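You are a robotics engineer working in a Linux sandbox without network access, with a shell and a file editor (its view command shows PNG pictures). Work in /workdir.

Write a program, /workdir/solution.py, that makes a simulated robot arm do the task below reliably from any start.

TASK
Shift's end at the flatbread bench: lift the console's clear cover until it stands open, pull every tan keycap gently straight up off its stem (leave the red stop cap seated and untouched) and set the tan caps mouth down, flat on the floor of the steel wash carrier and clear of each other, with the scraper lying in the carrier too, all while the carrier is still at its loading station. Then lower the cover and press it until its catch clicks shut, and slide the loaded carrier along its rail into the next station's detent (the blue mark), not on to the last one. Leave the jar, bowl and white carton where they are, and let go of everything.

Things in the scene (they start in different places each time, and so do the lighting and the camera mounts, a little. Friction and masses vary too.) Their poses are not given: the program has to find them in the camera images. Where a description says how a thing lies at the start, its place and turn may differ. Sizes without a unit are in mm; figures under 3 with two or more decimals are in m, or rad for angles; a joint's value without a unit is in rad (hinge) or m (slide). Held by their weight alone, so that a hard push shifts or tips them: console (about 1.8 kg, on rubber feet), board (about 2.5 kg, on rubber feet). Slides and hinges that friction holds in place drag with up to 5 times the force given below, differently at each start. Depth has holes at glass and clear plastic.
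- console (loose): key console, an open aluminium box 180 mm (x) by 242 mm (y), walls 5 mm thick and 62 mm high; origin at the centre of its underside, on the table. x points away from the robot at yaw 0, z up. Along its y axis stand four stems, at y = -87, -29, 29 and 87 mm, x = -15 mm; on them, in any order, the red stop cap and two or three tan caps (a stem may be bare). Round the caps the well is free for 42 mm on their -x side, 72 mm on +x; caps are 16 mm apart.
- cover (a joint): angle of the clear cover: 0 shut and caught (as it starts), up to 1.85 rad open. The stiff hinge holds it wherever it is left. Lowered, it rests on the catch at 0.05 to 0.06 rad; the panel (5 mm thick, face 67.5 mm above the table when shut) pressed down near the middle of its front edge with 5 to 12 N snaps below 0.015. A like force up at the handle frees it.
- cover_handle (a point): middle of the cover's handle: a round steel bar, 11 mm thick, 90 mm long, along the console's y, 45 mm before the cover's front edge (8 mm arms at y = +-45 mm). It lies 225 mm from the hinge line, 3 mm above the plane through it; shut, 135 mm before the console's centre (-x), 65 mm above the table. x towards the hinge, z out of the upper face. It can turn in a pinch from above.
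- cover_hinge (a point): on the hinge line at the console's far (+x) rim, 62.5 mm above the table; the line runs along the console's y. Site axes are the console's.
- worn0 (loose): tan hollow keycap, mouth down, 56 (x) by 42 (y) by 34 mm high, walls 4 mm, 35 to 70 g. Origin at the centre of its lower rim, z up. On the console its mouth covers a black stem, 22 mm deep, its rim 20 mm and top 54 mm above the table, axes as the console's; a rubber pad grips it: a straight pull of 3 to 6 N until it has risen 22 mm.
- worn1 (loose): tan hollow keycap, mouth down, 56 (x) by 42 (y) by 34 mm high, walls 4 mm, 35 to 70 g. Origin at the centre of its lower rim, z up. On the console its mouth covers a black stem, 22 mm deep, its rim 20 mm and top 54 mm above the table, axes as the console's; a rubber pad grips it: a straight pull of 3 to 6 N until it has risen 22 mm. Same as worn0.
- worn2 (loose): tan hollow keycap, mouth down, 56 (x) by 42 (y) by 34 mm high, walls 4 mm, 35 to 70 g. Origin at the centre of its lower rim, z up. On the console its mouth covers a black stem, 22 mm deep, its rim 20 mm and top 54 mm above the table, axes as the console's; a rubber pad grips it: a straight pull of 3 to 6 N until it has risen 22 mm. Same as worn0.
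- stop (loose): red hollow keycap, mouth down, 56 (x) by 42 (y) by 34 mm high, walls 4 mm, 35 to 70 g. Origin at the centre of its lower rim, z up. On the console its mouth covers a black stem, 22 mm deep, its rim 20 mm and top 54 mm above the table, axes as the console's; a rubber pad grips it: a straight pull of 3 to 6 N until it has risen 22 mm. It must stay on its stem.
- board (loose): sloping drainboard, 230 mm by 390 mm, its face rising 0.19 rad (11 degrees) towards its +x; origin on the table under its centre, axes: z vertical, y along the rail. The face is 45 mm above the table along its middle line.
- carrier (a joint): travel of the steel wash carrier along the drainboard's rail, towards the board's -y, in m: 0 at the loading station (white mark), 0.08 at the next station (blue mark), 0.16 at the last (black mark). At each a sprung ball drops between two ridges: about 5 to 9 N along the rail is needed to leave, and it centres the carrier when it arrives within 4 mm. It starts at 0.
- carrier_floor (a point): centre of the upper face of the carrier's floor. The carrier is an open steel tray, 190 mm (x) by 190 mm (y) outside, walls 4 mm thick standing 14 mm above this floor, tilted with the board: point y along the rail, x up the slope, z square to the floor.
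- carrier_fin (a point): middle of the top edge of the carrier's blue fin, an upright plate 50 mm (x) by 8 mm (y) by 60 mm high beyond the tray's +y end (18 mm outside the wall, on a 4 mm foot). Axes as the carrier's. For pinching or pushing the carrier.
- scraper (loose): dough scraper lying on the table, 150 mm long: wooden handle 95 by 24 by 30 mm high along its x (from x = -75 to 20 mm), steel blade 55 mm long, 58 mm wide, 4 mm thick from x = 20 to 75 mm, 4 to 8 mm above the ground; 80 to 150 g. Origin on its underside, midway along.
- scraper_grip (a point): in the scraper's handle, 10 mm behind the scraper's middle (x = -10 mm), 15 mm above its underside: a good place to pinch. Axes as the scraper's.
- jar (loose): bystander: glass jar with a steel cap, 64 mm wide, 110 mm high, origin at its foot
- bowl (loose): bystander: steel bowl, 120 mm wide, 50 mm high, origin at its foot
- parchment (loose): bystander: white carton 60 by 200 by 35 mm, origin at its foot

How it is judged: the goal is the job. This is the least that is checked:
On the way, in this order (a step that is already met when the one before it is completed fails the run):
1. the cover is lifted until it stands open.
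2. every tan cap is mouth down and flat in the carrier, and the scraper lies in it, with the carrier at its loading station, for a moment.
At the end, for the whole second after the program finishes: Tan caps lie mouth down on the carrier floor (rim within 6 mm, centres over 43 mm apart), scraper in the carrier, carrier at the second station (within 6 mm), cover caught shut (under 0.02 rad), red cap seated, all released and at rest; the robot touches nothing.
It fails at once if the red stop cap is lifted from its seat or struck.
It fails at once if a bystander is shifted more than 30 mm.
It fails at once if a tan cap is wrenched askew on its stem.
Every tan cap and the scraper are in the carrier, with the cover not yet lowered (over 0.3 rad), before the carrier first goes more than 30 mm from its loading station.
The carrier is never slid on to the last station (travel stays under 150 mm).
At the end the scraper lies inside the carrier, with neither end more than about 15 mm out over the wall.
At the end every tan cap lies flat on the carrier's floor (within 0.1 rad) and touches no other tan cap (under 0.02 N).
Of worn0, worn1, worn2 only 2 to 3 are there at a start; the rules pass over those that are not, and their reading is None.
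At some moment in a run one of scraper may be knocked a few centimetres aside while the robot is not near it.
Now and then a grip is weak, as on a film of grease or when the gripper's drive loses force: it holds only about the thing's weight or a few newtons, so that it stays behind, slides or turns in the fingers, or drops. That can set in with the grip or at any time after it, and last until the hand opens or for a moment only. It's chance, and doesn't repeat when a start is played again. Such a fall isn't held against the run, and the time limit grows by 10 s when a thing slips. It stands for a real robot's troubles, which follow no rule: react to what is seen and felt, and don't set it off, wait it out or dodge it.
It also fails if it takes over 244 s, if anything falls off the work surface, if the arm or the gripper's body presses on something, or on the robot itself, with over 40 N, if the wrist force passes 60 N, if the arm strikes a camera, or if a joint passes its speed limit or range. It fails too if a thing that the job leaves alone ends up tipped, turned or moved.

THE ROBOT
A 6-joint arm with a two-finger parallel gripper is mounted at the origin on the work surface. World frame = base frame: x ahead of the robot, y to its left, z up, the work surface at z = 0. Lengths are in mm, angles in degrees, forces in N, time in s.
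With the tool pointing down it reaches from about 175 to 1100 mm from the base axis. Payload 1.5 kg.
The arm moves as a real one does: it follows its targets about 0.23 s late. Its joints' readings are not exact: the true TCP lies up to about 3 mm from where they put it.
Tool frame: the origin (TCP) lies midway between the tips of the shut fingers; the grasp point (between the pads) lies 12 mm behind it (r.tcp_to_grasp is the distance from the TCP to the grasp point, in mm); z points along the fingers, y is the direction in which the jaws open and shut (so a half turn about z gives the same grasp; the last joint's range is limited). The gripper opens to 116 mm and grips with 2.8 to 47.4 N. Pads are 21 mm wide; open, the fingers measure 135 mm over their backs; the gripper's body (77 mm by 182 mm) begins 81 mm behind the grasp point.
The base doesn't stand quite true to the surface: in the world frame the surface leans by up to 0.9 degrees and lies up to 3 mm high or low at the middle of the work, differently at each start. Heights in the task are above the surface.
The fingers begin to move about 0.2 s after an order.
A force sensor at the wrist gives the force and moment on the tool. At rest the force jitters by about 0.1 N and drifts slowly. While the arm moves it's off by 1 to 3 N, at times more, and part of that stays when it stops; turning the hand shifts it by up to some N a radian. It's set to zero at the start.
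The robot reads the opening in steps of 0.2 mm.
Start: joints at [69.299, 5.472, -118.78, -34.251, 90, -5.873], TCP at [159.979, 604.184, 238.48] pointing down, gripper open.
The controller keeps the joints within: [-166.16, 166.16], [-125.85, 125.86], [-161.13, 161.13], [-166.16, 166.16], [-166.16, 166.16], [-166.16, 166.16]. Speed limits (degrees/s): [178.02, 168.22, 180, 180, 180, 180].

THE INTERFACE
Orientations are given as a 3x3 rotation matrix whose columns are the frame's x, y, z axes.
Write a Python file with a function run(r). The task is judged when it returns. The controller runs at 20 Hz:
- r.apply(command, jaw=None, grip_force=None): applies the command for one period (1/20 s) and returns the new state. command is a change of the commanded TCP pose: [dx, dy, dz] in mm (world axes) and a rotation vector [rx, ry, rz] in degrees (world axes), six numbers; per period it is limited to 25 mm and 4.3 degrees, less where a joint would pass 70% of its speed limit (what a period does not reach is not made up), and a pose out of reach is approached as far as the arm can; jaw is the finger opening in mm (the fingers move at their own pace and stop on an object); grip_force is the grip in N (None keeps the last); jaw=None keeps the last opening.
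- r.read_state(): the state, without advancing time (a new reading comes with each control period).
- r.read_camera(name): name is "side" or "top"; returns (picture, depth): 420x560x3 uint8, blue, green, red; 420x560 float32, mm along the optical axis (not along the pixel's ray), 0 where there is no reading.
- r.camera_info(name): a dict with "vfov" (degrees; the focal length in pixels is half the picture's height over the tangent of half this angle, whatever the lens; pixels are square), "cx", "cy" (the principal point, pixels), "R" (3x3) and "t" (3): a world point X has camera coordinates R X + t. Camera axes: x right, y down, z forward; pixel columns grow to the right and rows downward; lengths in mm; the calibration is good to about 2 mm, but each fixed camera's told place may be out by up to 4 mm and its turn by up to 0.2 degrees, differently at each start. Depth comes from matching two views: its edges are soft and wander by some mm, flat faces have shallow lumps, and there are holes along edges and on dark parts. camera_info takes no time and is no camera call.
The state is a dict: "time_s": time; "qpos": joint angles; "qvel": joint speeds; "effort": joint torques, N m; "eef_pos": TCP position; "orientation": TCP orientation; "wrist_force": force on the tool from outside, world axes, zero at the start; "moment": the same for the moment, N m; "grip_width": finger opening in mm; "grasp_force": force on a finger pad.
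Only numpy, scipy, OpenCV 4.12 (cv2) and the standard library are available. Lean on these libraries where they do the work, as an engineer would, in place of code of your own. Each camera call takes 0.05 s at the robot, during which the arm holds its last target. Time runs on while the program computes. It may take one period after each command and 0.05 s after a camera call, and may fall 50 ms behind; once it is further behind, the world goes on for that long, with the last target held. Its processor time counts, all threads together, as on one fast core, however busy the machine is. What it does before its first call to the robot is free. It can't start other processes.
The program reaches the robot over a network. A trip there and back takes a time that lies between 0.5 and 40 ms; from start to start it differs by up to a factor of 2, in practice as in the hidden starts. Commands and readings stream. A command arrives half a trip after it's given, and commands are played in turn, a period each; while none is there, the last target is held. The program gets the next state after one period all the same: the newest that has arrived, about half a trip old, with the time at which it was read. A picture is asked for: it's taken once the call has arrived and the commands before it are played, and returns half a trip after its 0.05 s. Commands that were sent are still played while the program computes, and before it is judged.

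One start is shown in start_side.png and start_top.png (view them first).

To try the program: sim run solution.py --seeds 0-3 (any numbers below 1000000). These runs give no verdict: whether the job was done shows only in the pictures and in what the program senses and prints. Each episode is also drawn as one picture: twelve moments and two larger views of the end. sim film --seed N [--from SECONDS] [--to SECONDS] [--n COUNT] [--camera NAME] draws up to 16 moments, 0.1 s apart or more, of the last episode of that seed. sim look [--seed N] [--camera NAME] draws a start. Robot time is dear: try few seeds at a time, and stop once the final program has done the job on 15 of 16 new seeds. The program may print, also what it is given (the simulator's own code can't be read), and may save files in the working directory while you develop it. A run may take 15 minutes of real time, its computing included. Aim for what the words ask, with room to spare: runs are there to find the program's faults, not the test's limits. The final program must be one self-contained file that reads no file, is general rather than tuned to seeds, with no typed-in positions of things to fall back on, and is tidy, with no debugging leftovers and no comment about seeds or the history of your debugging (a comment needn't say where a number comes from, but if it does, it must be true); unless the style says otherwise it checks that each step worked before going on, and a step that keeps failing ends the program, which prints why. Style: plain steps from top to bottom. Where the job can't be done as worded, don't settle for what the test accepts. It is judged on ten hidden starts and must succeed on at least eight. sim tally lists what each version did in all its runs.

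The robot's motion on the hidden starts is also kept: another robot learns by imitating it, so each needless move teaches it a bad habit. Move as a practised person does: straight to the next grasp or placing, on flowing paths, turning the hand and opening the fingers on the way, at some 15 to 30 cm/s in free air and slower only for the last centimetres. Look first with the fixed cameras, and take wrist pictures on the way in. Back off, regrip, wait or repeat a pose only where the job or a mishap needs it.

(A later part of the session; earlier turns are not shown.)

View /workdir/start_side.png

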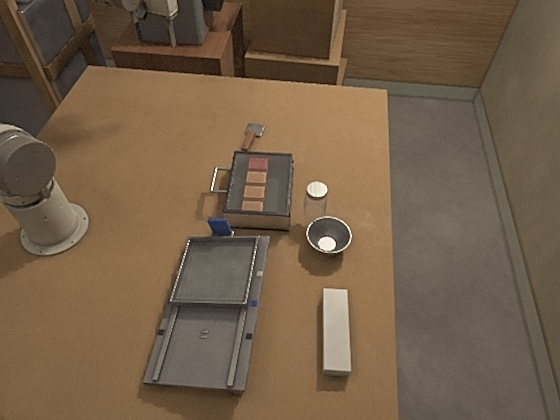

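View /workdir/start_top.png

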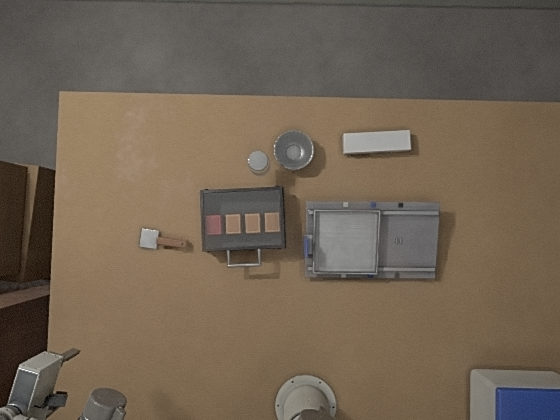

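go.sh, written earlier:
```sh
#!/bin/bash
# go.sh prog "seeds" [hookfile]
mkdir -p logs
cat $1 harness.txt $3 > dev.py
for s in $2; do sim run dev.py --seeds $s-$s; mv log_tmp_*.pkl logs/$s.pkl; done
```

```bash
cd /workdir && cat -n solution.py | sed -n 1,520p
```

```bash
cd /workdir && cat -n solution.py | sed -n 520,1100p
```

```bash
cd /workdir && cat go.sh harness.txt spy.txt; sim tally
```

```text
     1	"""Flatbread bench: open the console, load its tan keycaps and the scraper into the
     2	wash carrier, shut the cover and slide the carrier on to the next station.
     3	
     4	Lengths are in mm, angles in rad, forces in N. Everything is planned in the
     5	table's frame: x ahead of the robot, z square to the surface and zero on it.
     6	"""
     7	from collections import deque
     8	from itertools import product
     9	
    10	import cv2
    11	import numpy as np
    12	from scipy.optimize import least_squares
    13	from scipy.spatial import cKDTree
    14	from scipy.spatial.transform import Rotation
    15	
    16	DT = 0.05
    17	UP = np.array([0.0, 0.0, 1.0])
    18	QUARTER = np.pi / 2
    19	FAST, BRISK, NEAR, CREEP = 280, 190, 80, 12     # mm/s
    20	TURN_RATE, JOINT_RATE = 1.25, 1.6               # rad/s
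    21	LONGEST_STEP = 22                               # per command
    22	CARRY_HEIGHT = 165                              # fingertips: what they hold clears the fin
    23	TRIES = 4
    24	
    25	# Console frame.
    26	STEM_X, STEM_YS, SEATED_Z = -15, (-87, -29, 29, 87), 37
    27	HINGE = np.array([90, 0, 62.5])
    28	COVER_TOP, WELL_FLOOR = 67.5, 10
    29	OPEN_ANGLE = 1.76
    30	
    31	# Board and carrier frames.
    32	SLOPE = 0.19
    33	LOADING_STATION = (-1, 79, 14)                  # the carrier's floor, from the middle of the face
    34	STATION_PITCH = 80
    35	FIN_GRIP = (-7, 114, 36)
    36	CAP_LANE, SCRAPER_LANE = -41, 44                # x of the row of caps and of the scraper
    37	CAP_PITCH = 55
    38	
    39	# A cap and the scraper's handle are boxes with these half sizes, their frames at their middles.
    40	CAP = np.array([28, 21, 17])
    41	HANDLE = np.array([47.5, 12, 15])
    42	SCRAPER_MIDDLE = 27.5                           # from the handle's middle towards the blade
    43	GRIP_DEPTH = 22                                 # of the fingertips below a thing's top
    44	SCRAPER = "scraper"
    45	
    46	
    47	class Stuck(Exception):
    48	    """A step keeps failing."""
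    49	
    50	
    51	# ---------------------------------------------------------------- geometry
    52	
    53	def turn(axis, angle):
    54	    return Rotation.from_euler(axis, angle).as_matrix()
    55	
    56	
    57	def unit(vector):
    58	    return vector / np.linalg.norm(vector)
    59	
    60	
    61	class Frame:
    62	    def __init__(self, pos, rot):
    63	        self.pos, self.rot = np.array(pos, float), rot
    64	        self.x, self.y, self.z = rot.T
    65	
    66	    def at(self, x, y, z):
    67	        return self.pos + self.rot @ [x, y, z]
    68	
    69	    def local(self, points):
    70	        return (points - self.pos) @ self.rot
    71	
    72	    def moved(self, x=0, y=0, z=0, yaw=0):
    73	        return Frame(self.at(x, y, z), self.rot @ turn("z", yaw))
    74	
    75	    def corners(self, half):
    76	        return np.array([self.at(x * half[0], y * half[1], 0) for x, y in product((-1, 1), repeat=2)])
    77	
    78	
    79	def upright(x, y, yaw):
    80	    return Frame([x, y, 0], turn("z", yaw))
    81	
    82	
    83	def frame_along(pos, x, up):
    84	    """The frame with this x axis whose z is nearest to up."""
    85	    y = unit(np.cross(up, x))
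    86	    return Frame(pos, np.c_[x, y, np.cross(x, y)])
    87	
    88	
    89	def table_frame(plane):
    90	    """The frame of the surface z = ax + by + c in the robot's world."""
    91	    a, b, c = plane
    92	    return Frame([0, 0, c], turn("y", -np.arctan(a)) @ turn("x", np.arctan(b)))
    93	
    94	
    95	def box_distance(points, half):
    96	    """Signed distance from points to a box centred on the origin."""
    97	    q = abs(points) - half
    98	    return np.linalg.norm(np.maximum(q, 0), axis=-1) + np.minimum(q.max(-1), 0)
    99	
   100	
   101	def cap_distance(points):
   102	    """Signed distance to a hollow cap, its mouth towards -z."""
   103	    return np.maximum(box_distance(points, CAP), -box_distance(points + [0, 0, 4], CAP - [4, 4, 0]))
   104	
   105	
   106	def hand_rotation(grasp):
   107	    """Fingers down the frame's z, jaws along its x; of the two half turns,
   108	    the one that keeps the last joint clear of its limits."""
   109	    rot = np.c_[grasp.y, grasp.x, -grasp.z]
   110	    twist = np.arctan2(rot[1, 0], rot[0, 0]) - np.arctan2(grasp.pos[1], grasp.pos[0])
   111	    return rot if (np.degrees(twist) + 28) % 360 < 180 else rot @ turn("z", np.pi)
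   112	
   113	
   114	def on_cover(console, angle, radius, y=0):
   115	    """A point of the cover, radius from its hinge."""
   116	    return console.at(*HINGE + turn("y", angle) @ [-radius, y, 3])
   117	
   118	
   119	# ---------------------------------------------------------------- seeing
   120	
   121	class Camera:
   122	    """A fixed camera, referred to the table as that camera itself sees it."""
   123	
   124	    def __init__(self, r, name):
   125	        self.r, self.name = r, name
   126	        self.shoot()
   127	        info = r.camera_info(name)
   128	        v, u = np.indices(self.depth.shape)
   129	        focal = len(v) / 2 / np.tan(np.radians(info["vfov"]) / 2)
   130	        rays = np.dstack([(u - info["cx"]) / focal, (v - info["cy"]) / focal, np.ones(u.shape)]) @ info["R"]
   131	        eye = -np.transpose(info["R"]) @ info["t"]
   132	        points = (eye + rays[::3, ::3] * self.depth[::3, ::3, None]).reshape(-1, 3)
   133	        points = points[(abs(points[:, 2]) < 25) & (np.hypot(points[:, 0], points[:, 1]) < 1000)]
   134	        terms, flat = np.c_[points[:, :2], np.ones(len(points))], slice(None)
   135	        for tolerance in (10, 6, 6, 6):
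   136	            self.plane = np.linalg.lstsq(terms[flat], points[flat, 2], rcond=None)[0]
   137	            flat = abs(points[:, 2] - terms @ self.plane) < tolerance
   138	        table = table_frame(self.plane)
   139	        self.eye, self.rays = table.local(eye), rays @ table.rot
   140	
   141	    def shoot(self):
   142	        self.bgr, self.depth = self.r.read_camera(self.name)
   143	
   144	    def points(self, where):
   145	        return self.eye + self.rays[where] * self.depth[where][..., None]
   146	
   147	    def heights(self):
   148	        """Height of every pixel above the table; holes read as the camera's own height."""
   149	        return self.eye[2] + self.rays[..., 2] * self.depth
   150	
   151	    def cloud(self):
   152	        """The points that stand clear of the table."""
   153	        return self.points((self.depth > 0) & (self.heights() > 12))
   154	
   155	    def cast(self, origin, normal, where):
   156	        """Where the pixels' rays meet a plane."""
   157	        rays = self.rays[where]
   158	        return self.eye + rays * ((origin - self.eye) @ normal / (rays @ normal))[..., None]
   159	
   160	    def brown(self):
   161	        """Pixels that are tan or brown rather than red, grey, black or blue."""
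   162	        blue, green, red = cv2.split(cv2.blur(self.bgr, (2, 2)).astype(np.float32))
   163	        return (red - blue > np.maximum(0.17 * red, 17)) & (green - blue > 0.2 * (red - blue))
   164	
   165	
   166	def cleaned(mask, size):
   167	    """The mask without its specks and its parts thinner than size pixels."""
   168	    return cv2.morphologyEx(cv2.medianBlur(mask.astype(np.uint8), 3), cv2.MORPH_OPEN, np.ones((size, size)))
   169	
   170	
   171	def contours(mask):
   172	    """The contours of the mask's patches, largest first."""
   173	    found = cv2.findContours(mask, cv2.RETR_EXTERNAL, cv2.CHAIN_APPROX_NONE)[0]
   174	    return sorted(found, key=cv2.contourArea, reverse=True)
   175	
   176	
   177	def pixels(contour):
   178	    return contour[:, 0, 1], contour[:, 0, 0]
   179	
   180	
   181	def fit_rectangle(outline):
   182	    """Pose (x, y, yaw within 45 degrees of zero) and size of a rectangular outline."""
   183	    xy = outline[:, :2]
   184	    centre, size, degrees = cv2.minAreaRect(xy.astype(np.float32))
   185	    quarters = round(degrees / 90)
   186	
   187	    def misfit(q):
   188	        return (abs((xy - q[:2]) @ turn("z", q[2])[:2, :2]) - q[3:] / 2).max(1)
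   189	
   190	    guess = [*centre, np.radians(degrees - 90 * quarters), *(size[::-1] if quarters % 2 else size)]
   191	    q = least_squares(misfit, guess, loss="soft_l1", x_scale=[1, 1, 0.01, 1, 1], ftol=1e-4).x
   192	    return q[:3], q[3:]
   193	
   194	
   195	def fit_body(points, guess, distance, free):
   196	    """Fit a body, given by its distance function, to points. free flags which of the three shifts
   197	    and three turns, in the guess's axes, are allowed. Returns the body's frame and the misfit."""
   198	    free = np.flatnonzero(free)
   199	
   200	    def frame(values):
   201	        q = np.zeros(6)
   202	        q[free] = values
   203	        return Frame(guess.at(*q[:3]), guess.rot @ cv2.Rodrigues(q[3:] / 30)[0])
   204	
   205	    fit = least_squares(lambda q: np.r_[distance(frame(q).local(points)), 0.3 * q], np.zeros(len(free)),
   206	                        loss="soft_l1", f_scale=2, ftol=2e-3)
   207	    return frame(fit.x), np.mean(abs(fit.fun[:len(points)]))
   208	
   209	
   210	def fit_lying(points, surface, yaw, crest, half_height, distance, free):
   211	    """Fit a body that lies flat on the surface or, if that fits clearly worse, propped up on something."""
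   212	    heading = unit(np.cross(turn("z", yaw)[:, 1], surface.z))
   213	    level = frame_along(surface.pos, heading, surface.z)
   214	    flat = fit_body(points, level.moved(z=half_height), distance, (1, 1, 0, 0, 0, 1))
   215	    propped, misfit = fit_body(points, level.moved(z=crest - surface.pos[2] - half_height), distance, free)
   216	    return flat if flat[1] < misfit + 1.2 else (propped, misfit + 1.2)
   217	
   218	
   219	def refit_box(cloud, box, half):
   220	    """The frame of a box that lies flat about where it is expected; None if its top does not show."""
   221	    for margin in (10, 7):
   222	        points = cloud[box_distance(box.local(cloud), half) < margin]
   223	        if len(points) < 60:
   224	            return None
   225	        box, _ = fit_body(points[::1 + len(points) // 400], box, lambda p: box_distance(p, half), (1, 1, 1, 0, 0, 1))
   226	    on_top = (abs(box.local(points) - [0, 0, half[2]]) < [0.55 * half[0], 0.55 * half[1], 5]).all(1)
   227	    return box if on_top.sum() >= 20 else None
   228	
   229	
   230	def find_console(camera):
   231	    """The shut cover's clear panel leaves a crisp rectangular hole in the depth."""
   232	    for contour in contours(cleaned(camera.depth == 0, 7))[:6]:
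   233	        pose, size = fit_rectangle(camera.cast(COVER_TOP * UP, UP, pixels(contour)))
   234	        if np.allclose(size, (157, 218), atol=14):
   235	            return pose
   236	    raise Stuck(f"the {camera.name} camera does not show the console")
   237	
   238	
   239	def find_board(top):
   240	    """The frame of the drainboard's sloping face."""
   241	    height = top.heights()
   242	    raised = (height > 14) & (height < 150)
   243	    for contour in contours(cleaned(raised, 25)):
   244	        pose, size = fit_rectangle(top.cast(45 * UP, UP, pixels(contour)))
   245	        if np.allclose(size, (224, 388), atol=40):
   246	            break
   247	    else:
   248	        raise Stuck("the top camera does not show the drainboard")
   249	
   250	    def face_at(x, y, yaw):
   251	        return Frame([x, y, 45], turn("z", yaw) @ turn("y", -SLOPE))
   252	
   253	    for _ in range(2):
   254	        face = face_at(*pose)
   255	        on_face = top.cast(face.pos, face.z, raised)
   256	        mask = raised.copy()
   257	        mask[raised] = (abs(face.local(on_face)[:, :2]) < [130, 210]).all(1) & (height[raised] > 0.6 * on_face[:, 2])
   258	        pose, _ = fit_rectangle(top.cast(face.pos, face.z, pixels(contours(cleaned(mask, 5))[0])))
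   259	    return face_at(*pose)
   260	
   261	
   262	def find_caps(top, console):
   263	    """The y of the stems that carry a tan cap, and of the one with the red cap."""
   264	    panel = top.depth == 0
   265	    spots, colours = console.local(top.cast((SEATED_Z + CAP[2]) * UP, UP, panel)), top.bgr[panel]
   266	    yellowness = {}
   267	    for y in STEM_YS:
   268	        blue, green, red = np.median(colours[(abs(spots[:, :2] - [STEM_X, y]) < [18, 12]).all(1)], 0)
   269	        if red - blue > 0.15 * red:
   270	            yellowness[y] = (green - blue) / (red - blue)
   271	    if len(yellowness) < 3:
   272	        raise Stuck("fewer than three keycaps show through the cover")
   273	    stop = min(yellowness, key=yellowness.get)
   274	    return [y for y in yellowness if y != stop], stop
   275	
   276	
   277	class Bench:
   278	    """What is known about the things on the bench. Methods work on the latest pictures."""
   279	
   280	    def __init__(self, r):
   281	        self.top, self.side = self.cameras = Camera(r, "top"), Camera(r, "side")
   282	        self.table = table_frame((self.top.plane + self.side.plane) / 2)
   283	        seen = [find_console(camera) for camera in self.cameras]
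   284	        pose = np.mean(seen, 0)
   285	        for camera, own in zip(self.cameras, seen):     # split the cameras' disagreement
   286	            camera.eye[:2] += pose[:2] - own[:2]
   287	        self.console = upright(*pose)
   288	        self.tan, self.stop = find_caps(self.top, self.console)
   289	        self.seated = self.tan + [self.stop]            # stems that still carry a cap
   290	        self.cover = 0.0
   291	        self.shut_height = self.front_height()
   292	        self.board = find_board(self.top)
   293	        self.tray = self.board.moved(*LOADING_STATION)
   294	        self.slots = {stem: self.tray.moved(CAP_LANE, y, CAP[2])
   295	                      for stem, y in zip(self.tan, np.linspace(-CAP_PITCH, CAP_PITCH, len(self.tan)))}
   296	        self.loaded = {}                                # by stem or SCRAPER: its frame, None while astray
   297	        height = self.top.heights()                     # the bench without its loose things
   298	        self.ground = np.where(self.top.depth == 0, WELL_FLOOR, np.where(height < 12, 0, height))
   299	        low = (self.ground > 0) & (height < 42)
   300	        self.ground[low] *= self.console.local(self.top.points(low))[:, 1] < 125        # rubs out the scraper
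   301	
   302	    def shoot(self):
   303	        for camera in self.cameras:
   304	            camera.shoot()
   305	
   306	    def cloud(self):
   307	        return np.vstack([camera.cloud() for camera in self.cameras])
   308	
   309	    def seat(self, stem):
   310	        return self.console.moved(STEM_X, stem, SEATED_Z)
   311	
   312	    def refit_console(self):
   313	        """Follow the open console, which the pull on its cover may have shifted a little."""
   314	        points = self.console.local(self.side.cloud())
   315	        points = points[(abs(points - [0, 0, 45]) < [120, 145, 21]).all(1)][::2]
   316	        boxes = [((STEM_X, y, SEATED_Z), CAP) for y in self.seated]
   317	        boxes += [((x, 0, 31), (2.5, 121, 31)) for x in (-87.5, 87.5)]
   318	        boxes += [((0, y, 31), (90, 2.5, 31)) for y in (-118.5, 118.5)]
   319	        centres, halves = np.array(boxes).transpose(1, 0, 2)
   320	
   321	        def misfit(q):
   322	            return box_distance(upright(*q).local(points)[:, None] - centres, halves).min(1)
   323	
   324	        x, y, yaw = least_squares(misfit, [0, 0, 0], loss="cauchy", f_scale=3, x_scale=[1, 1, 0.01], ftol=1e-4).x
   325	        self.console = self.console.moved(x, y, 0, yaw if abs(yaw) > 0.015 else 0)
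   326	
   327	    def front_height(self):
   328	        """Height of the cover's front corner and handle while the cover is low."""
   329	        points = self.console.local(self.side.cloud())
   330	        points = points[(abs(points - [-105, -75, 90]) < [40, 50, 35]).all(1)]
   331	        if not len(points):
   332	            raise Stuck("the side camera does not show the cover")
   333	        return np.percentile(points[:, 2], 75)
   334	
   335	    def measure_cover(self):
   336	        """The cover's angle, from the side bars of its frame or, when it is low, from its front."""
   337	        x, y, z = (self.console.local(self.cloud()) - HINGE - 3 * UP).T
   338	        radius, angle = np.hypot(x, z), np.arctan2(z, -x)
   339	        bars = (abs(abs(y) - 85) < 43) & (abs(radius - 155) < 35) & (angle > 0.22) & (angle < 1.95)
   340	        self.cover = np.median(angle[bars]) if bars.sum() > 40 else (self.front_height() - self.shut_height) / 180
   341	
   342	    def carrier_end(self):
   343	        """The y, on the board, where the face steps up to the carrier's leading wall."""
   344	        seen = self.top.heights() > 12
   345	        points = self.board.local(self.top.points(seen))
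   346	        strip = (abs(points - [0, -80, 10]) < [70, 105, 25]).all(1)
   347	        y = self.board.local(self.top.cast(self.board.at(0, 0, 28), self.board.z, seen))[strip, 1]
   348	        order = np.argsort(y)
   349	        return y[order][np.argmin(np.cumsum(np.sign(points[strip, 2][order] - 8)))]
   350	
   351	    def cap_on_stem(self, stem):
   352	        """How far the cap has risen on its stem; None if it is not there."""
   353	        seat, cloud = self.seat(stem), self.cloud()
   354	        x, y, z = seat.local(cloud).T
   355	        above = z[(abs(x) < 20) & (abs(y) < 14) & (z > CAP[2] - 6) & (z < CAP[2] + 30)]
   356	        cap = len(above) > 30 and refit_box(cloud[z > 8], seat.moved(z=np.median(above) - CAP[2]), CAP)
   357	        if cap and (abs(seat.local(cap.pos)[:2]) < 7).all():
   358	            return max(seat.local(cap.pos)[2], 0)
   359	        return None
   360	
   361	    def loose_patches(self, floor, scraper=None):
   362	        """Masks of the tan or brown things, not accounted for, that stand over floor above the ground."""
   363	        top = self.top
   364	        height = top.heights()
   365	        known = [(self.seat(stem), CAP) for stem in self.seated] + [(scraper, HANDLE)]
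   366	        known += [(box, HANDLE if name == SCRAPER else CAP) for name, box in self.loaded.items()]
   367	        mask = (height - self.ground > floor) & (height < 150) & top.brown()
   368	        points = top.points(mask)
   369	        mask[mask] = np.all([box_distance(box.local(points), half) > 6 for box, half in known if box]
   370	                            + [(np.hypot(points[:, 0], points[:, 1]) > 250) & (points[:, 0] > 140)], axis=0)
   371	        mask = cv2.morphologyEx(mask.astype(np.uint8), cv2.MORPH_CLOSE, np.ones((3, 3)))
   372	        filled = cv2.drawContours(np.zeros_like(mask), contours(mask), -1, 1, cv2.FILLED)
   373	        patches = [(cv2.drawContours(np.zeros_like(mask), [c], -1, 1, cv2.FILLED) > 0) & (top.depth > 0)
   374	                   for c in contours(cleaned(filled, 4)) if 70 < cv2.contourArea(c) < 900]
   375	        return [patch for patch in patches if mask[patch].mean() > 0.4]
   376	
   377	    def surface_under(self, xy):
   378	        """A frame on the carrier's floor, the board's face or the table, at the height seen round about."""
   379	        place = np.r_[xy, 45]
   380	        on_tray, on_board = self.tray.local(place), self.board.local(place)
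   381	        if (abs(on_tray[:2]) < 95).all():
   382	            surface = self.tray
   383	        else:
   384	            surface = self.board if (abs(on_board[:2]) < [115, 195]).all() else upright(0, 0, 0)
   385	        spot = Frame(place - UP * surface.local(place)[2] / surface.z[2], surface.rot)
   386	        x, y, z = spot.local(self.top.points((self.top.depth > 0) & (self.top.heights() < 110))).T
   387	        around = z[(np.hypot(x, y) < 70) & (abs(z) < 7)]
   388	        return spot.moved(z=np.median(around) if len(around) > 100 else 0)
   389	
   390	    def find_scraper(self):
   391	        """The frame of the scraper's handle, x towards the blade; None if it does not show."""
   392	        top = self.top
   393	        for patch in self.loose_patches(16):
   394	            points = top.points(patch)
   395	            crest = np.percentile(points[:, 2], 70)
   396	            xy = top.cast(crest * UP, UP, patch)[:, :2]
   397	            spread, axes = np.linalg.eigh(np.cov(xy.T))
   398	            if not np.allclose(np.sqrt(12 * spread), (28, 92), atol=(12, 18)):
   399	                continue
   400	            yaw = np.arctan2(axes[1, 1], axes[0, 1])
   401	            handle = upright(*xy.mean(0), yaw).moved(z=HANDLE[2])
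   402	            if crest > 36:                              # not flat on the table
   403	                handle, _ = fit_lying(points, self.surface_under(xy.mean(0)), yaw, crest, HANDLE[2],
   404	                                      lambda p: box_distance(p, HANDLE), (1, 1, 1, 0, 1, 1))
   405	            relief = top.heights() - self.ground
   406	            low = (cv2.dilate(patch.astype(np.uint8), np.ones((45, 45))) > 0) & (abs(relief) < 28)
   407	            spots = handle.local(top.cast(handle.at(0, 0, -7), handle.z, low))[:, :2]
   408	            ends = [relief[low][(abs(spots - [x, 0]) < [18, 20]).all(1)] for x in (78, -78)]
   409	            ahead, behind = (np.median(end) if len(end) else 0 for end in ends)
   410	            return handle.moved(yaw=0 if ahead > behind else np.pi)
   411	        return None
   412	
   413	    def fit_cap(self, patch):
   414	        """The frame that best fits a patch as a cap, whichever way up it lies, and the misfit."""
   415	        points, side = self.top.points(patch), self.side.cloud()
   416	        crest = np.percentile(points[:, 2], 85)
   417	        centre, size, degrees = cv2.minAreaRect(points[points[:, 2] > crest - 14, :2].astype(np.float32))
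   418	        if min(size) < 22 or max(size) > 85:
   419	            return None, np.inf
   420	        yaw = np.radians(degrees) + QUARTER * (size[1] > size[0])
   421	        surface = self.surface_under(centre)
   422	        side = side[(surface.local(side)[:, 2] > 10) & (abs(side[:, 2] - crest + 10) < 35)]
   423	        side = side[cKDTree(points[:, :2]).query(side[:, :2], distance_upper_bound=5)[0] < 5]
   424	        points = np.vstack([points, side])
   425	        ways_up = [turn("x", n * QUARTER) for n in range(4)]        # all with the longest level edge along x
   426	        ways_up += [turn("z", QUARTER) @ turn("y", n * QUARTER) for n in (1, 3)]
   427	        fits = []
   428	        for way_up in ways_up:
   429	            body, misfit = fit_lying(points, surface, yaw, crest, abs(way_up[2]) @ CAP,
   430	                                     lambda p: cap_distance(p @ way_up), np.ones(6))
   431	            fits.append((Frame(body.pos, body.rot @ way_up), misfit))
   432	        return min(fits, key=lambda fit: fit[1])
   433	
   434	    def find_cap(self):
   435	        """The frame of a stray cap, its mouth towards -z; None if none shows."""
   436	        for patch in self.loose_patches(10, self.loaded.get(SCRAPER) or self.find_scraper()):
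   437	            cap, misfit = self.fit_cap(patch)
   438	            if misfit < 6:
   439	                return cap if self.mouth_end(cap) < 0 else Frame(cap.pos, cap.rot @ turn("x", np.pi))
   440	        return None
   441	
   442	    def mouth_end(self, cap):
   443	        """Which end of its z the cap is open at, by whether a camera sees into the end that faces it best."""
   444	        camera = max(self.cameras, key=lambda camera: abs(unit(camera.eye - cap.pos) @ cap.z))
   445	        end = np.sign((camera.eye - cap.pos) @ cap.z)
   446	        seen = camera.depth > 0
   447	        face = camera.cast(cap.at(0, 0, end * CAP[2]), cap.z, seen)
   448	        middle = (abs(cap.local(face)[:, :2]) < [16, 9]).all(1)
   449	        beyond = np.linalg.norm(camera.points(seen)[middle] - camera.eye, axis=1) - np.linalg.norm(
   450	            face[middle] - camera.eye, axis=1)
   451	        return end if middle.any() and np.median(beyond) > 9 else -end
   452	
   453	    def cap_in_place(self, stem, cap):
   454	        """Mouth down on the carrier's floor, and at its slot or else clear of the other things' places."""
   455	        if cap.z @ self.tray.z < np.cos(0.1) or abs(self.tray.local(cap.pos)[2] - CAP[2]) > 4:
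   456	            return False
   457	        corners = self.tray.local(cap.corners(CAP))
   458	        if abs(corners[:, :2]).max() > 96 or corners[:, 0].max() > 6:
   459	            return False
   460	        others = [self.loaded.get(other) or slot for other, slot in self.slots.items() if other != stem]
   461	        gap = min(box_distance(a.local(b.corners(CAP)) * [1, 1, 0], CAP).min()
   462	                  for other in others for a, b in ((cap, other), (other, cap)))
   463	        return gap > 4 or abs(self.slots[stem].local(cap.corners(CAP))[:, 1]).max() < CAP[1] + 4
   464	
   465	    def scraper_in_place(self, handle):
   466	        """Lying on the carrier's floor, both ends inside the walls."""
   467	        ends = self.tray.local(np.array([handle.at(-HANDLE[0], 0, 0), handle.at(SCRAPER_MIDDLE + 75, 0, 0)]))
   468	        height = self.tray.local(handle.pos)[2]
   469	        return abs(ends[:, :2]).max() < 94 and abs(height - HANDLE[2]) < 6 and abs(handle.x @ self.tray.z) < 0.12
   470	
   471	    def load_in_order(self):
   472	        """Check everything that should be in the carrier, and mark what is not as astray."""
   473	        cloud = self.cloud()
   474	        cloud = cloud[(abs(self.tray.local(cloud) - [0, 0, 40]) < [110, 110, 22]).all(1)]
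   475	        for name, box in self.loaded.items():
   476	            self.loaded[name] = box and refit_box(cloud, box, HANDLE if name == SCRAPER else CAP)
   477	        for name, box in self.loaded.items():
   478	            if name == SCRAPER:
   479	                box = box or self.find_scraper()
   480	                self.loaded[name] = box if box and self.scraper_in_place(box) else None
   481	            elif box and not self.cap_in_place(name, box):
   482	                self.loaded[name] = None
   483	        return all(self.loaded.values())
   484	
   485	    def clearest(self, options, body, half):
   486	        """Of the (grasp, opening) options, best first, the first with room for the hand, or else
   487	        the least crowded; and whether it is crowded. The red cap and the cover are never risked."""
   488	        cloud = self.top.cloud()
   489	        cloud = cloud[(cloud[:, 2] < 150) & (np.linalg.norm(cloud - body.pos, axis=1) < 220)]
   490	        wall = [self.console.at(x, 121, 62) for x in range(-90, 91, 2)]     # which the arm may be hiding
   491	        cloud = np.vstack([cloud[box_distance(body.local(cloud), half) > 8], wall])
   492	        banned = [on_cover(self.console, self.cover, *spot) for spot in product(range(0, 190, 15), (-121, 0, 121))]
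   493	        banned += [self.seat(self.stop).at(x, y, CAP[2]) for x, y in product(range(-28, 29, 8), range(-21, 22, 7))]
   494	
   495	        def in_the_way(points, grasp, opening):
   496	            x, y, z = grasp.local(np.array(points)).T
   497	            fingers = (abs(abs(x) - opening / 2 - 5) < 9) & (abs(y) < 15) & (z > 3)
   498	            housing = (abs(x) < 101) & (abs(y) < 48) & (z > 85)
   499	            return (fingers | housing).sum()
   500	
   501	        options = [option for option in options if not in_the_way(banned, *option)]
   502	        if not options:
   503	            raise Stuck("a loose thing lies too close to the red cap or the cover to be picked up")
   504	        counts = [max(in_the_way(cloud, *option), 5) for option in options]
   505	        return *options[np.argmin(counts)], min(counts) > 5
   506	
   507	    def free_spot(self):
   508	        """A frame on the bare table to the console's left, x away from the robot."""
   509	        cloud = self.top.cloud()
   510	        things = cKDTree(cloud[cloud[:, 2] < 150, :2])
   511	        spots = [upright(0, 0, azimuth).moved(radius)
   512	                 for azimuth in np.radians(range(30, 70, 5)) for radius in (480, 540, 600)]
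   513	        return max(spots, key=lambda spot: min(things.query(spot.pos[:2])[0], 200))
   514	
   515	
   516	# ---------------------------------------------------------------- moving
   517	
   518	def joint_sweep(places, rots):
   519	    """Roughly how far the busiest joint turns between hand poses: far, when the wrist is near the shoulder."""
   520	    fingers = rots[:, :, 2]
```

```text
   520	    fingers = rots[:, :, 2]
   521	    wrist = places - 241 * fingers
   522	    from_shoulder = np.hypot(np.hypot(wrist[:, 0], wrist[:, 1]) - 168, wrist[:, 2] - 287)
   523	    return (np.linalg.norm(np.diff(wrist, axis=0), axis=1) / from_shoulder[1:]
   524	            + np.linalg.norm(np.diff(fingers, axis=0), axis=1))
   525	
   526	
   527	class Arm:
   528	    """Streams a smoothed goal pose to the robot, so that consecutive moves flow into each other."""
   529	
   530	    BLEND = np.hanning(10)[1:-1] / np.hanning(10).sum()
   531	
   532	    def __init__(self, r, table):
   533	        self.r, self.table = r, table
   534	        self.jaw = self.grip = None
   535	        self.forces, self.empty_for = deque(maxlen=12), 0
   536	        self.sense(r.read_state())
   537	        self.sent = Frame(self.tcp, self.rot)
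   538	        self.hold_at(self.sent)
   539	
   540	    def sense(self, state):
   541	        self.tcp = self.table.local(state["eef_pos"])
   542	        self.rot = self.table.rot.T @ state["orientation"]
   543	        self.force = state["wrist_force"] @ self.table.rot
   544	        self.width = state["grip_width"]
   545	        self.empty_for = self.empty_for + 1 if state["grasp_force"] < 0.05 else 0      # ticks
   546	        self.forces.append(self.force)
   547	
   548	    def hold_at(self, goal):
   549	        """Drop the motion still under way and hold this pose."""
   550	        self.goal = goal
   551	        self.goals = deque([np.c_[goal.rot, goal.pos]] * len(self.BLEND), maxlen=len(self.BLEND))
   552	
   553	    def tick(self):
   554	        self.goals.append(np.c_[self.goal.rot, self.goal.pos])
   555	        blend = np.tensordot(self.BLEND, self.goals, 1)
   556	        shift = blend[:, 3] - self.sent.pos
   557	        shift *= LONGEST_STEP / max(np.linalg.norm(shift), LONGEST_STEP)
   558	        pose = Frame(self.sent.pos + shift, Rotation.from_matrix(blend[:, :3]).as_matrix())
   559	        spin = Rotation.from_matrix(pose.rot @ self.sent.rot.T).as_rotvec(degrees=True)
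   560	        command = np.r_[self.table.rot @ shift, self.table.rot @ spin]
   561	        self.sent = pose
   562	        self.sense(self.r.apply(command, jaw=self.jaw, grip_force=self.grip))
   563	
   564	    def wait(self, longest, until=lambda: False):
   565	        for _ in range(round(longest / DT)):
   566	            if until():
   567	                return True
   568	            self.tick()
   569	        return False
   570	
   571	    def flush(self):
   572	        """Send the rest of the motion; the arm itself is still on its way."""
   573	        self.wait(1, lambda: np.linalg.norm(self.sent.pos - self.goal.pos) < 0.3)
   574	
   575	    def settle(self, within=3.5):
   576	        def arrived():
   577	            return np.linalg.norm(self.tcp - self.goal.pos) < within and abs(self.rot - self.goal.rot).max() < 0.03
   578	
   579	        if not self.wait(1.5, arrived) and np.linalg.norm(self.force) < 5:
   580	            goal = self.goal                    # the controller cut a command short: make it up
   581	            self.sent = Frame(self.tcp, self.rot)
   582	            self.hold_at(self.sent)
   583	            self.move([(goal.pos, NEAR)], goal.rot)
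   584	            self.wait(1, arrived)
   585	
   586	    def move(self, legs, rot=None, until=lambda: False):
   587	        """Run the goal along legs of (position, speed), turning to rot on the way.
   588	        Returns True if until() cut it short."""
   589	        start = self.goal
   590	        corners = np.array([start.pos] + [pos for pos, _ in legs])
   591	        times = np.r_[0, np.cumsum(np.linalg.norm(np.diff(corners, axis=0), axis=1) / [v for _, v in legs] + 1e-6)]
   592	        spin = Rotation.from_matrix((start.rot if rot is None else rot) @ start.rot.T).as_rotvec()
   593	
   594	        def poses(shares):
   595	            places = np.transpose([np.interp(shares * times[-1], times, axis) for axis in corners.T])
   596	            return places, Rotation.from_rotvec(np.outer(shares, spin)).as_matrix() @ start.rot
   597	
   598	        shares = np.linspace(0, 1, 51)
   599	        step = max(times[-1], np.linalg.norm(spin) / TURN_RATE) / 50
   600	        clock = np.r_[0, np.cumsum(np.maximum(step, joint_sweep(*poses(shares)) / JOINT_RATE))]
   601	        ticks = max(1, round(clock[-1] / DT))
   602	        for pos, turned in zip(*poses(np.interp(np.arange(1, ticks + 1) / ticks * clock[-1], clock, shares))):
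   603	            self.goal = Frame(pos, turned)
   604	            self.tick()
   605	            if until():
   606	                return True
   607	        return False
   608	
   609	    def back(self, distance):
   610	        """The point that far behind the goal, along the fingers."""
   611	        return self.goal.at(0, 0, -distance)
   612	
   613	    def stop(self):
   614	        """Stop pushing: hold the hand just short of where it is."""
   615	        self.hold_at(Frame(self.tcp - 0.5 * self.goal.z, self.sent.rot))
   616	
   617	    def bumped(self, normal):
   618	        """Whether something has just begun to push the hand along normal."""
   619	        return (self.force - np.median(self.forces, 0)) @ normal > 4.5
   620	
   621	    def strained(self):
   622	        return np.linalg.norm(self.force) > 25
   623	
   624	    def close(self, grip):
   625	        """Close the fingers until they come to rest."""
   626	        self.jaw, self.grip = 0, grip
   627	        opening = self.width
   628	        self.wait(0.5, lambda: self.width < opening - 2)
   629	        widths = deque([opening], maxlen=3)
   630	        while widths[0] - self.width > 0.8:
   631	            widths.append(self.width)
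   632	            self.tick()
   633	
   634	    def feel(self, size, slack=2.5):
   635	        """Close softly on a fixed thing and centre the hand on it, to within slack of opening. Where it
   636	        is felt to be corrects the cameras' frame from then on. Returns whether the thing is there."""
   637	        free = self.force
   638	        self.close(3)
   639	        if not -4 < self.width - size < 30:
   640	            return False
   641	        push = (self.force - free) @ self.goal.y
   642	        if abs(push) > 2 and self.width > size + 0.8:
   643	            yielded = (self.tcp - self.goal.pos) @ self.goal.y
   644	            shift = (yielded + np.sign(push) * (self.width - size) / 2) * self.goal.y
   645	            self.table = Frame(self.table.at(*shift), self.table.rot)
   646	            self.sent = Frame(self.sent.pos - shift, self.sent.rot)
   647	            self.wait(1, lambda: self.width < size + slack)
   648	        return self.width < size + slack + 3
   649	
   650	    def open(self, opening):
   651	        self.jaw = opening
   652	        self.tick()
   653	
   654	    def wait_open(self):
   655	        self.wait(0.8, lambda: self.width > self.jaw - 8)
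   656	
   657	
   658	def route(arm, bench, end, rot, overhang=0, until=lambda: False):
   659	    """Arc across to end while turning to rot, clear of the fin and of the raised cover.
   660	    overhang is how far what is held sticks out beyond the hand. True if until() cut it short."""
   661	    start = arm.goal.pos
   662	    across = (end - start) * [1, 1, 0]
   663	    if np.linalg.norm(across) < 40:
   664	        return arm.move([(end, BRISK)], rot, until)
   665	    shoulder = unit(across) * min(45, 0.4 * np.linalg.norm(across))
   666	    a, b = bench.console.local(np.array([start + shoulder * (start[2] < CARRY_HEIGHT + 30), end - shoulder]))
   667	    a[2], b[2] = max(a[2], CARRY_HEIGHT), max(b[2], CARRY_HEIGHT)
   668	    corners = [a, b]
   669	    if bench.cover > 1:
   670	        side = 175 + overhang
   671	        for share in sorted((y - a[1]) / (b[1] - a[1]) for y in (-side, side) if (a[1] - y) * (b[1] - y) < 0):
   672	            gate = a + share * (b - a)
   673	            if b[2] > 280:                      # bound for the raised handle: pass over the cover
   674	                gate[2] = b[2] - 25
   675	            corners.insert(-1, gate)
   676	        for corner in corners:                  # otherwise pass in front of it
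   677	            if abs(corner[1]) < side + 1 and corner[2] < 255:
   678	                corner[0] = min(corner[0], 10 - overhang)
   679	    return arm.move([(bench.console.at(*corner), FAST) for corner in corners] + [(end, BRISK)], rot, until)
   680	
   681	
   682	def rise(arm, least=0, height=135):
   683	    """Draw the hand straight back: by least, or as far as brings it up to height."""
   684	    distance = max(least, min(height - arm.goal.pos[2], 70))
   685	    if distance > 0:
   686	        arm.move([(arm.back(distance), BRISK)])
   687	
   688	
   689	def reach(arm, bench, grasp, opening, wary=False):
   690	    """Bring the open hand to a grasp: a frame at the fingertips' place, x along the jaws.
   691	    A wary reach feels its way down the last part. Returns whether it got there."""
   692	    arm.jaw = opening
   693	    route(arm, bench, grasp.at(0, 0, 55), hand_rotation(grasp))
   694	    if not wary:
   695	        arm.move([(grasp.at(0, 0, 22), BRISK), (grasp.pos, NEAR)])
   696	    elif arm.move([(grasp.at(0, 0, 36), NEAR), (grasp.pos, CREEP)], until=lambda: arm.bumped(grasp.z)):
   697	        arm.stop()
   698	        return grasp.local(arm.tcp)[2] < 10
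   699	    arm.flush()
   700	    return True
   701	
   702	
   703	def set_down(arm, target, normal):
   704	    """Lower what is held until it touches, and let go. True if it landed as expected."""
   705	    held = arm.width
   706	
   707	    def event():
   708	        return arm.empty_for or arm.bumped(normal)
   709	
   710	    touched = arm.move([(target + 32 * normal, BRISK), (target + 6 * normal, NEAR)], until=event)
   711	    arm.grip = 8                                # it slides in the pads rather than being pressed hard
   712	    touched = touched or arm.move([(target - 12 * normal, CREEP)], until=event)
   713	    height = (arm.tcp - target) @ normal
   714	    if arm.empty_for and height > 10:           # it has dropped: do not follow it down
   715	        arm.hold_at(Frame(arm.tcp + 30 * normal, arm.sent.rot))
   716	    else:
   717	        arm.stop()
   718	    arm.open(held + 13)
   719	    arm.wait_open()
   720	    return touched and abs(height) < 7
   721	
   722	
   723	def carry(arm, bench, place, lift, overhang=0):
   724	    """Lift what is held and set it down at a grasp frame. False if it was lost or landed oddly."""
   725	    def lost():
   726	        return arm.empty_for > 2 or arm.width < 12
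   727	
   728	    if arm.move([(arm.back(lift), BRISK)], until=lost):
   729	        return False
   730	    if route(arm, bench, place.at(0, 0, 75), hand_rotation(place), overhang, lost):
   731	        return False
   732	    return set_down(arm, place.pos, place.z)
   733	
   734	
   735	def stand_aside(arm, bench):
   736	    """Draw the hand in towards the base, out of both cameras' way, and take pictures."""
   737	    rise(arm)
   738	    azimuth = np.arctan2(arm.goal.pos[1], arm.goal.pos[0])
   739	    aside = upright(0, 0, azimuth).moved(330, 0, 230, QUARTER)
   740	    route(arm, bench, aside.pos, hand_rotation(aside))
   741	    arm.settle(6)
   742	    bench.shoot()
   743	
   744	
   745	def bar_grasp(bench, angle, depth):
   746	    return Frame(on_cover(bench.console, angle, 225) - depth * UP, bench.console.rot)
   747	
   748	
   749	def swing(arm, bench, stages, depth):
   750	    """Move the cover by its handle through stages of (end angle, jaw, grip); depth(angle) is how far
   751	    the fingertips reach past the bar. False if the bar was lost or the hand was strained."""
   752	    angle, direction = bench.cover, np.sign(stages[-1][0] - stages[0][0])
   753	    for end, jaw, grip in stages:
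   754	        if (end - angle) * direction <= 0:
   755	            continue
   756	        arm.jaw, arm.grip = jaw, grip
   757	        arm.wait(0.6, lambda: arm.width < 28)
   758	        angles = np.linspace(angle, end, 20)[1:]
   759	        legs = [(bar_grasp(bench, a, depth(a)).pos, np.clip(10 + 400 * a, 35, 130)) for a in angles]
   760	        if arm.move(legs, until=lambda: arm.width < 6 or arm.strained()):
   761	            arm.stop()
   762	            return False
   763	        angle = end
   764	    return True
   765	
   766	
   767	# ---------------------------------------------------------------- loose things
   768	
   769	def scraper_grasp(bench, handle):
   770	    """The grasp across the handle, near the scraper's middle if there is room."""
   771	    level = frame_along(handle.pos, handle.x, UP)
   772	    options = [(level.moved(x, 0, HANDLE[2] - depth, QUARTER), opening)
   773	               for x, depth, opening in product((17.5, -5, -30), (GRIP_DEPTH - 1, 13), (54, 42, 34))]
   774	    return bench.clearest(options, handle, HANDLE)
   775	
   776	
   777	def fetch_scraper(arm, bench, handle):
   778	    """Take the scraper to its lane in the carrier. Returns whether that went as expected."""
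   779	    grasp, opening, crowded = scraper_grasp(bench, handle)
   780	    if not reach(arm, bench, grasp, opening, wary=crowded or handle.pos[2] > 22):
   781	        return False
   782	    arm.settle(5)
   783	    arm.close(18)
   784	    if not 18 < arm.width < 36:
   785	        arm.open(opening)
   786	        arm.wait_open()
   787	        return False
   788	    blade = np.sign(arm.goal.x @ handle.x) * np.sign(hand_rotation(bench.tray)[:, 0] @ bench.tray.y)
   789	    place = bench.tray.moved(SCRAPER_LANE, -SCRAPER_MIDDLE * blade, HANDLE[2], blade * QUARTER)
   790	    along, _, up = handle.local(grasp.pos)
   791	    if not carry(arm, bench, place.moved(along, 0, up, QUARTER), 85, overhang=50):
   792	        return False
   793	    bench.loaded[SCRAPER] = place
   794	    return True
   795	
   796	
   797	def roll_cap(arm, bench, cap, spot):
   798	    """Give a cap on the bare table a quarter turn towards mouth down, by taking it with the hand
   799	    leaning one way and setting it down leaning the other."""
   800	    across = max((0, 1), key=lambda axis: abs(cap.rot[:, axis] @ spot.x))
   801	    level = frame_along(cap.pos, unit(cap.rot[:, across] * [1, 1, 0]), UP)
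   802	    way = np.sign(cap.z @ level.y) if abs(cap.z[2]) < 0.7 else np.sign(level.x @ spot.x)
   803	    grasp = Frame(cap.pos, level.rot @ turn("x", -way * QUARTER / 2))
   804	    reach(arm, bench, grasp, 2 * CAP[across] + 26)
   805	    arm.settle()
   806	    arm.close(20)
   807	    roll = Rotation.from_rotvec(way * QUARTER * level.x).as_matrix()
   808	    target = np.r_[cap.pos[:2], abs((roll @ cap.rot)[2]) @ CAP]
   809	    arm.move([(target + 45 * UP, NEAR)])
   810	    arm.move([(target + 50 * UP, NEAR)], roll @ arm.goal.rot)
   811	    set_down(arm, target, UP)
   812	
   813	
   814	def fetch_cap(arm, bench, cap, stem, spot):
   815	    """Take a stray cap to its slot or, if it cannot be held the right way for that, to the free spot."""
   816	    uppermost = np.argmax(abs(cap.rot[2]))
   817	    up = cap.rot[:, uppermost] * np.sign(cap.rot[2, uppermost])
   818	    options = []
   819	    for across, depth, room in product((0, 1), (GRIP_DEPTH, 14), (24, 14, 8)):
   820	        if across != uppermost:
   821	            grasp = frame_along(cap.pos, cap.rot[:, across], up if up[2] > 0.94 else UP)
   822	            options.append((grasp.moved(z=CAP[uppermost] - depth), 2 * CAP[across] + room))
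   823	    grasp, opening, _ = bench.clearest(options, cap, CAP)
   824	    if not reach(arm, bench, grasp, opening, wary=True):
   825	        return
   826	    arm.settle()
   827	    arm.close(16)
   828	    if arm.width < 30:
   829	        arm.open(opening)
   830	        arm.wait_open()
   831	        return
   832	    tips = (arm.tcp - cap.pos) @ grasp.z
   833	    if cap.z @ grasp.z > 0.98 and abs(arm.width - 2 * CAP[0]) < 3:
   834	        slot = bench.slots[stem]
   835	        if carry(arm, bench, slot.moved(z=tips), 70):
   836	            bench.loaded[stem] = slot
   837	    else:
   838	        carry(arm, bench, spot.moved(z=CAP[uppermost] + tips), 70)
   839	
   840	
   841	def put_right(arm, bench):
   842	    """After a mishap: look from aside and bring back, one move at a time, whatever has gone astray."""
   843	    spot = None
   844	    for _ in range(2 * TRIES):
   845	        stand_aside(arm, bench)
   846	        if bench.load_in_order():
   847	            return
   848	        stems = [stem for stem in bench.slots if bench.loaded.get(stem, True) is None]
   849	        cap = bench.find_cap() if stems else None
   850	        if cap:
   851	            stem = min(stems, key=lambda stem: np.linalg.norm(bench.slots[stem].pos - cap.pos))
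   852	            spot = spot or bench.free_spot()
   853	            if bench.cap_in_place(stem, cap):
   854	                bench.loaded[stem] = cap
   855	            elif cap.z[2] < 0.7 and np.linalg.norm(cap.pos - spot.pos) < 80:
   856	                roll_cap(arm, bench, cap, spot)
   857	            else:
   858	                fetch_cap(arm, bench, cap, stem, spot)
   859	        elif bench.loaded.get(SCRAPER, True) is None and (handle := bench.find_scraper()):
   860	            fetch_scraper(arm, bench, handle)
   861	        if all(bench.loaded.values()):
   862	            return
   863	    astray = ["the scraper" if name == SCRAPER else "a tan cap" for name, box in bench.loaded.items() if not box]
   864	    raise Stuck(" and ".join(astray) + " could not be brought into the carrier")
   865	
   866	
   867	def reach_and_check(arm, bench, grasp, opening):
   868	    """Reach a grasp on the console or the fin and, while the arm settles, check the load so far."""
   869	    reach(arm, bench, grasp, opening)
   870	    if bench.loaded:
   871	        bench.shoot()
   872	        if not bench.load_in_order():
   873	            print("The load is out of order: putting it right.")
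   874	            rise(arm, 40)
   875	            put_right(arm, bench)
   876	            rise(arm)
   877	            reach(arm, bench, grasp, opening)
   878	    arm.settle()
   879	
   880	
   881	# ---------------------------------------------------------------- the job
   882	
   883	def open_cover(arm, bench):
   884	    """The hinge is nearly stiff enough to tip the console. So the bar is pinched only while the
   885	    cover is low; then it is pushed, loose between the fingers. It rolls on the finger that pushes,
   886	    and drawing the hand out faster than it rolls turns the friction along the arc."""
   887	    def depth(angle):
   888	        return np.interp(angle, (0, 0.65, 1.57), (28, 24.4, 11))
   889	
   890	    for _ in range(TRIES):
   891	        reach_and_check(arm, bench, bar_grasp(bench, bench.cover, depth(bench.cover)), 40)
   892	        if bench.cover > 0.8 or arm.feel(10):
   893	            if swing(arm, bench, [(0.25, 0, 22), (0.8, 0, 10), (OPEN_ANGLE, 13, 12)], depth):
   894	                arm.settle()
   895	        arm.open(40)
   896	        bench.shoot()
   897	        bench.measure_cover()
   898	        if bench.cover > 0.6:
   899	            bench.refit_console()
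   900	        arm.wait_open()
   901	        rise(arm, 36, height=0)
   902	        if bench.cover > OPEN_ANGLE - 0.1:
   903	            arm.move([(bench.console.at(55, bench.tan[0] / 3, 312), FAST)])
   904	            return
   905	        print(f"The cover stayed at {bench.cover:.2f} rad: taking the handle again.")
   906	    raise Stuck("the cover would not open")
   907	
   908	
   909	def load_cap(arm, bench, stem):
   910	    slot, risen = bench.slots[stem], 0
   911	    for _ in range(TRIES):
   912	        rise(arm)
   913	        reach_and_check(arm, bench, bench.seat(stem).moved(z=CAP[2] - GRIP_DEPTH + risen), 80)
   914	        if arm.feel(2 * CAP[0]):
   915	            arm.grip = 14
   916	            arm.move([(arm.back(26), 40)])
   917	            if carry(arm, bench, slot.moved(z=CAP[2] - GRIP_DEPTH), 32):
   918	                bench.seated.remove(stem)
   919	                bench.loaded[stem] = slot
   920	                return
   921	        print("A cap slipped: looking for it.")
   922	        arm.open(max(arm.jaw, arm.width + 13))
   923	        arm.wait_open()
   924	        rise(arm)
   925	        arm.settle(15)
   926	        bench.shoot()
   927	        risen = bench.cap_on_stem(stem)
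   928	        if risen is None:
   929	            stand_aside(arm, bench)
   930	            risen = bench.cap_on_stem(stem)
   931	        if risen is None:
   932	            bench.seated.remove(stem)
   933	            bench.loaded[stem] = slot
   934	            put_right(arm, bench)
   935	            return
   936	    raise Stuck("a tan cap would not come off its stem")
   937	
   938	
   939	def load_scraper(arm, bench):
   940	    bench.top.shoot()
   941	    handle = bench.find_scraper()
   942	    rise(arm)
   943	    if handle:
   944	        # A last look on the way in, before the arm hides it, shows whether it has been knocked aside.
   945	        grasp, arm.jaw, _ = scraper_grasp(bench, handle)
   946	        route(arm, bench, grasp.at(0, 0, 55), hand_rotation(grasp),
   947	              until=lambda: np.linalg.norm((arm.goal.pos - grasp.pos)[:2]) < 130)
   948	        bench.top.shoot()
   949	        if fetch_scraper(arm, bench, bench.find_scraper() or handle):
   950	            return
   951	    print("The scraper is not where it should be: looking for it.")
   952	    bench.loaded[SCRAPER] = None
   953	    put_right(arm, bench)
   954	
   955	
   956	def shut_cover(arm, bench):
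   957	    for _ in range(TRIES):
   958	        rise(arm, 36)
   959	        reach_and_check(arm, bench, bar_grasp(bench, bench.cover, 15), 40)
   960	        free = arm.force
   961	        pressed = (swing(arm, bench, [(0.7, 13, 12), (0.05, 0, 12)], lambda angle: 15)
   962	                   and arm.move([(arm.back(-26), 10)], until=lambda: (arm.force - free)[2] > 14))
   963	        arm.stop()
   964	        arm.open(40)
   965	        arm.wait_open()
   966	        bench.shoot()
   967	        bench.measure_cover()
   968	        if bench.cover < (0.028 if pressed else 0.012):
   969	            return
   970	        print(f"The cover stayed at {bench.cover:.2f} rad: taking the handle again.")
   971	    raise Stuck("the cover would not catch")
   972	
   973	
   974	def slide_carrier(arm, bench):
   975	    """The fin is held loosely, so that the rail guides the carrier and the detent can centre it."""
   976	    travel, loading_end = 0, bench.carrier_end()
   977	    for _ in range(TRIES):
   978	        rise(arm, 36)
   979	        reach_and_check(arm, bench, bench.tray.moved(0, -travel).moved(*FIN_GRIP, QUARTER), 40)
   980	        if arm.feel(8, slack=8):
   981	            arm.jaw, arm.grip = 9, 20
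   982	            push = STATION_PITCH - travel
   983	            if arm.move([(arm.goal.pos - (push + np.sign(push)) * bench.tray.y, 70)], until=arm.strained):
   984	                arm.stop()
   985	            arm.settle(2.5)
   986	        arm.open(34)
   987	        arm.wait_open()
   988	        arm.move([(arm.back(60), BRISK)])
   989	        arm.settle(5)
   990	        bench.top.shoot()
   991	        travel = loading_end - bench.carrier_end()
   992	        if abs(travel - STATION_PITCH) < 6:
   993	            return
   994	        print(f"The carrier stopped after {travel:.0f} mm: taking the fin again.")
   995	        bench.loaded.clear()
   996	    raise Stuck("the carrier would not stay at the next station")
   997	
   998	
   999	def run(r):
  1000	    try:
  1001	        bench = Bench(r)
  1002	        arm = Arm(r, bench.table)
  1003	        open_cover(arm, bench)
  1004	        for stem in bench.tan:
  1005	            load_cap(arm, bench, stem)
  1006	        load_scraper(arm, bench)
  1007	        shut_cover(arm, bench)
  1008	        slide_carrier(arm, bench)
  1009	        print("Done.")
  1010	    except Stuck as why:
  1011	        print(f"Stopped: {why}.")
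```

```text
#!/bin/bash
# go.sh prog "seeds" [hookfile]
mkdir -p logs
cat $1 harness.txt $3 > dev.py
for s in $2; do sim run dev.py --seeds $s-$s; mv log_tmp.pkl logs/$s.pkl; done

import pickle as _pk, traceback as _tb
_run = run
class _R:
    def __init__(s, r):
        s.r=r; s.cmd=np.zeros(3); s.tcp_to_grasp=r.tcp_to_grasp; s.t=0; s.hook=globals().get('_hook'); s.f=open('log_tmp.pkl','wb',buffering=0)
        s.put('info',{n:r.camera_info(n) for n in('top','side')})
    def put(s,k,v): s.f.write(_pk.dumps((k,v)))
    def apply(s,c,jaw=None,grip_force=None):
        if s.hook: c,jaw,grip_force=s.hook(s,c,jaw,grip_force)
        st=s.r.apply(c,jaw=jaw,grip_force=grip_force); s.cmd=s.cmd+c[:3]; s.t=st['time_s']; s.st=st; s.put('L',(s.cmd,jaw,grip_force,st)); return st
    def read_state(s): return s.r.read_state()
    def camera_info(s,n): return s.r.camera_info(n)
    def read_camera(s,n):
        o=s.r.read_camera(n); s.put('S',(s.t,n,o)); return o
    def mark(s,m): s.put('M',(s.t,m))
    def snap(s,m): s.read_camera('top'); s.read_camera('side')
def run(r):
    w=_R(r); globals()['_W']=w
    try: _run(w)
    except Exception: print(_tb.format_exc())

def _spy(owner,name,show):
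    f=getattr(owner,name) if owner else globals()[name]
    def g(*a,**k):
        o=f(*a,**k)
        s=show(a,o)
        if s is not None: print('%.1f %s'%(_W.t,name),s)
        return o
    setattr(owner,name,g) if owner else globals().__setitem__(name,g)
def _d(b,f): return None if not f else '%s tilt%.2f yaw%.0f'%(np.round(b.tray.local(f.pos)).astype(int),np.arccos(min(1,f.z@b.tray.z)),np.degrees(np.arctan2(f.x@b.tray.y,f.x@b.tray.x)))
_spy(Bench,'load_in_order',lambda a,o:[_d(a[0],f) for f in a[0].loaded.values()] if (not o or len(a[0].loaded)>len(a[0].tan) and a[0].cover<1) else None)
_spy(Bench,'measure_cover',lambda a,o:round(a[0].cover,3))
_spy(Bench,'carrier_end',lambda a,o:round(o,1))
_spy(Bench,'find_cap',lambda a,o:o and (np.round(o.pos),np.round(o.z,2),np.round(o.x,2)))
_spy(Bench,'find_scraper',lambda a,o:o and (np.round(a[0].console.local(o.pos)),np.round(o.x,2)))
_spy(Bench,'cap_on_stem',lambda a,o:str(o))
_spy(Bench,'clearest',lambda a,o:o[1:] if o[2] or o[1] not in (54,80) else None)
_spy(None,'set_down',lambda a,o:None if o else (o,np.round(a[0].tcp-a[1],1)))
_spy(Arm,'feel',lambda a,o:None if o else (o,a[0].width))
versions 1-4: 22 runs
version 5, dev.py: 1 runs, on seeds 1; peak wrist force 66 N, highest fall 16 mm, largest shift of a thing to be left alone 0 mm
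version 6, dev.py: 2 runs, on seeds 1-2; peak wrist force 47 N, highest fall 0 mm, largest shift of a thing to be left alone 0 mm
version 7, dev.py: 3 runs, on seeds 2-4; peak wrist force 36 N, highest fall 0 mm, largest shift of a thing to be left alone 0 mm
version 8, dev.py: 1 runs, on seeds 5; peak wrist force 34 N, highest fall 0 mm, largest shift of a thing to be left alone 0 mm
version 9, dev.py: 2 runs, on seeds 6-7; peak wrist force 32 N, highest fall 0 mm, largest shift of a thing to be left alone 0 mm
version 10, dev.py: 1 runs, on seeds 8; peak wrist force 33 N, highest fall 104 mm, largest shift of a thing to be left alone 0 mm
version 11, dev.py: 1 runs, on seeds 9; peak wrist force 44 N, highest fall 9 mm, largest shift of a thing to be left alone 0 mm
version 12, dev.py: 1 runs, on seeds 9; peak wrist force 18 N, highest fall 0 mm, largest shift of a thing to be left alone 0 mm
version 13, dev.py: 1 runs, on seeds 10; peak wrist force 29 N, highest fall 0 mm, largest shift of a thing to be left alone 0 mm
version 14, dev.py: 1 runs, on seeds 11; peak wrist force 62 N, highest fall 33 mm, largest shift of a thing to be left alone 0 mm
version 15, dev.py: 1 runs, on seeds 11; peak wrist force 31 N, highest fall 32 mm, largest shift of a thing to be left alone 0 mm
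version 16, dev.py: 1 runs, on seeds 10; peak wrist force 18 N, highest fall 0 mm, largest shift of a thing to be left alone 0 mm
The program as it stands hasn't run.
```

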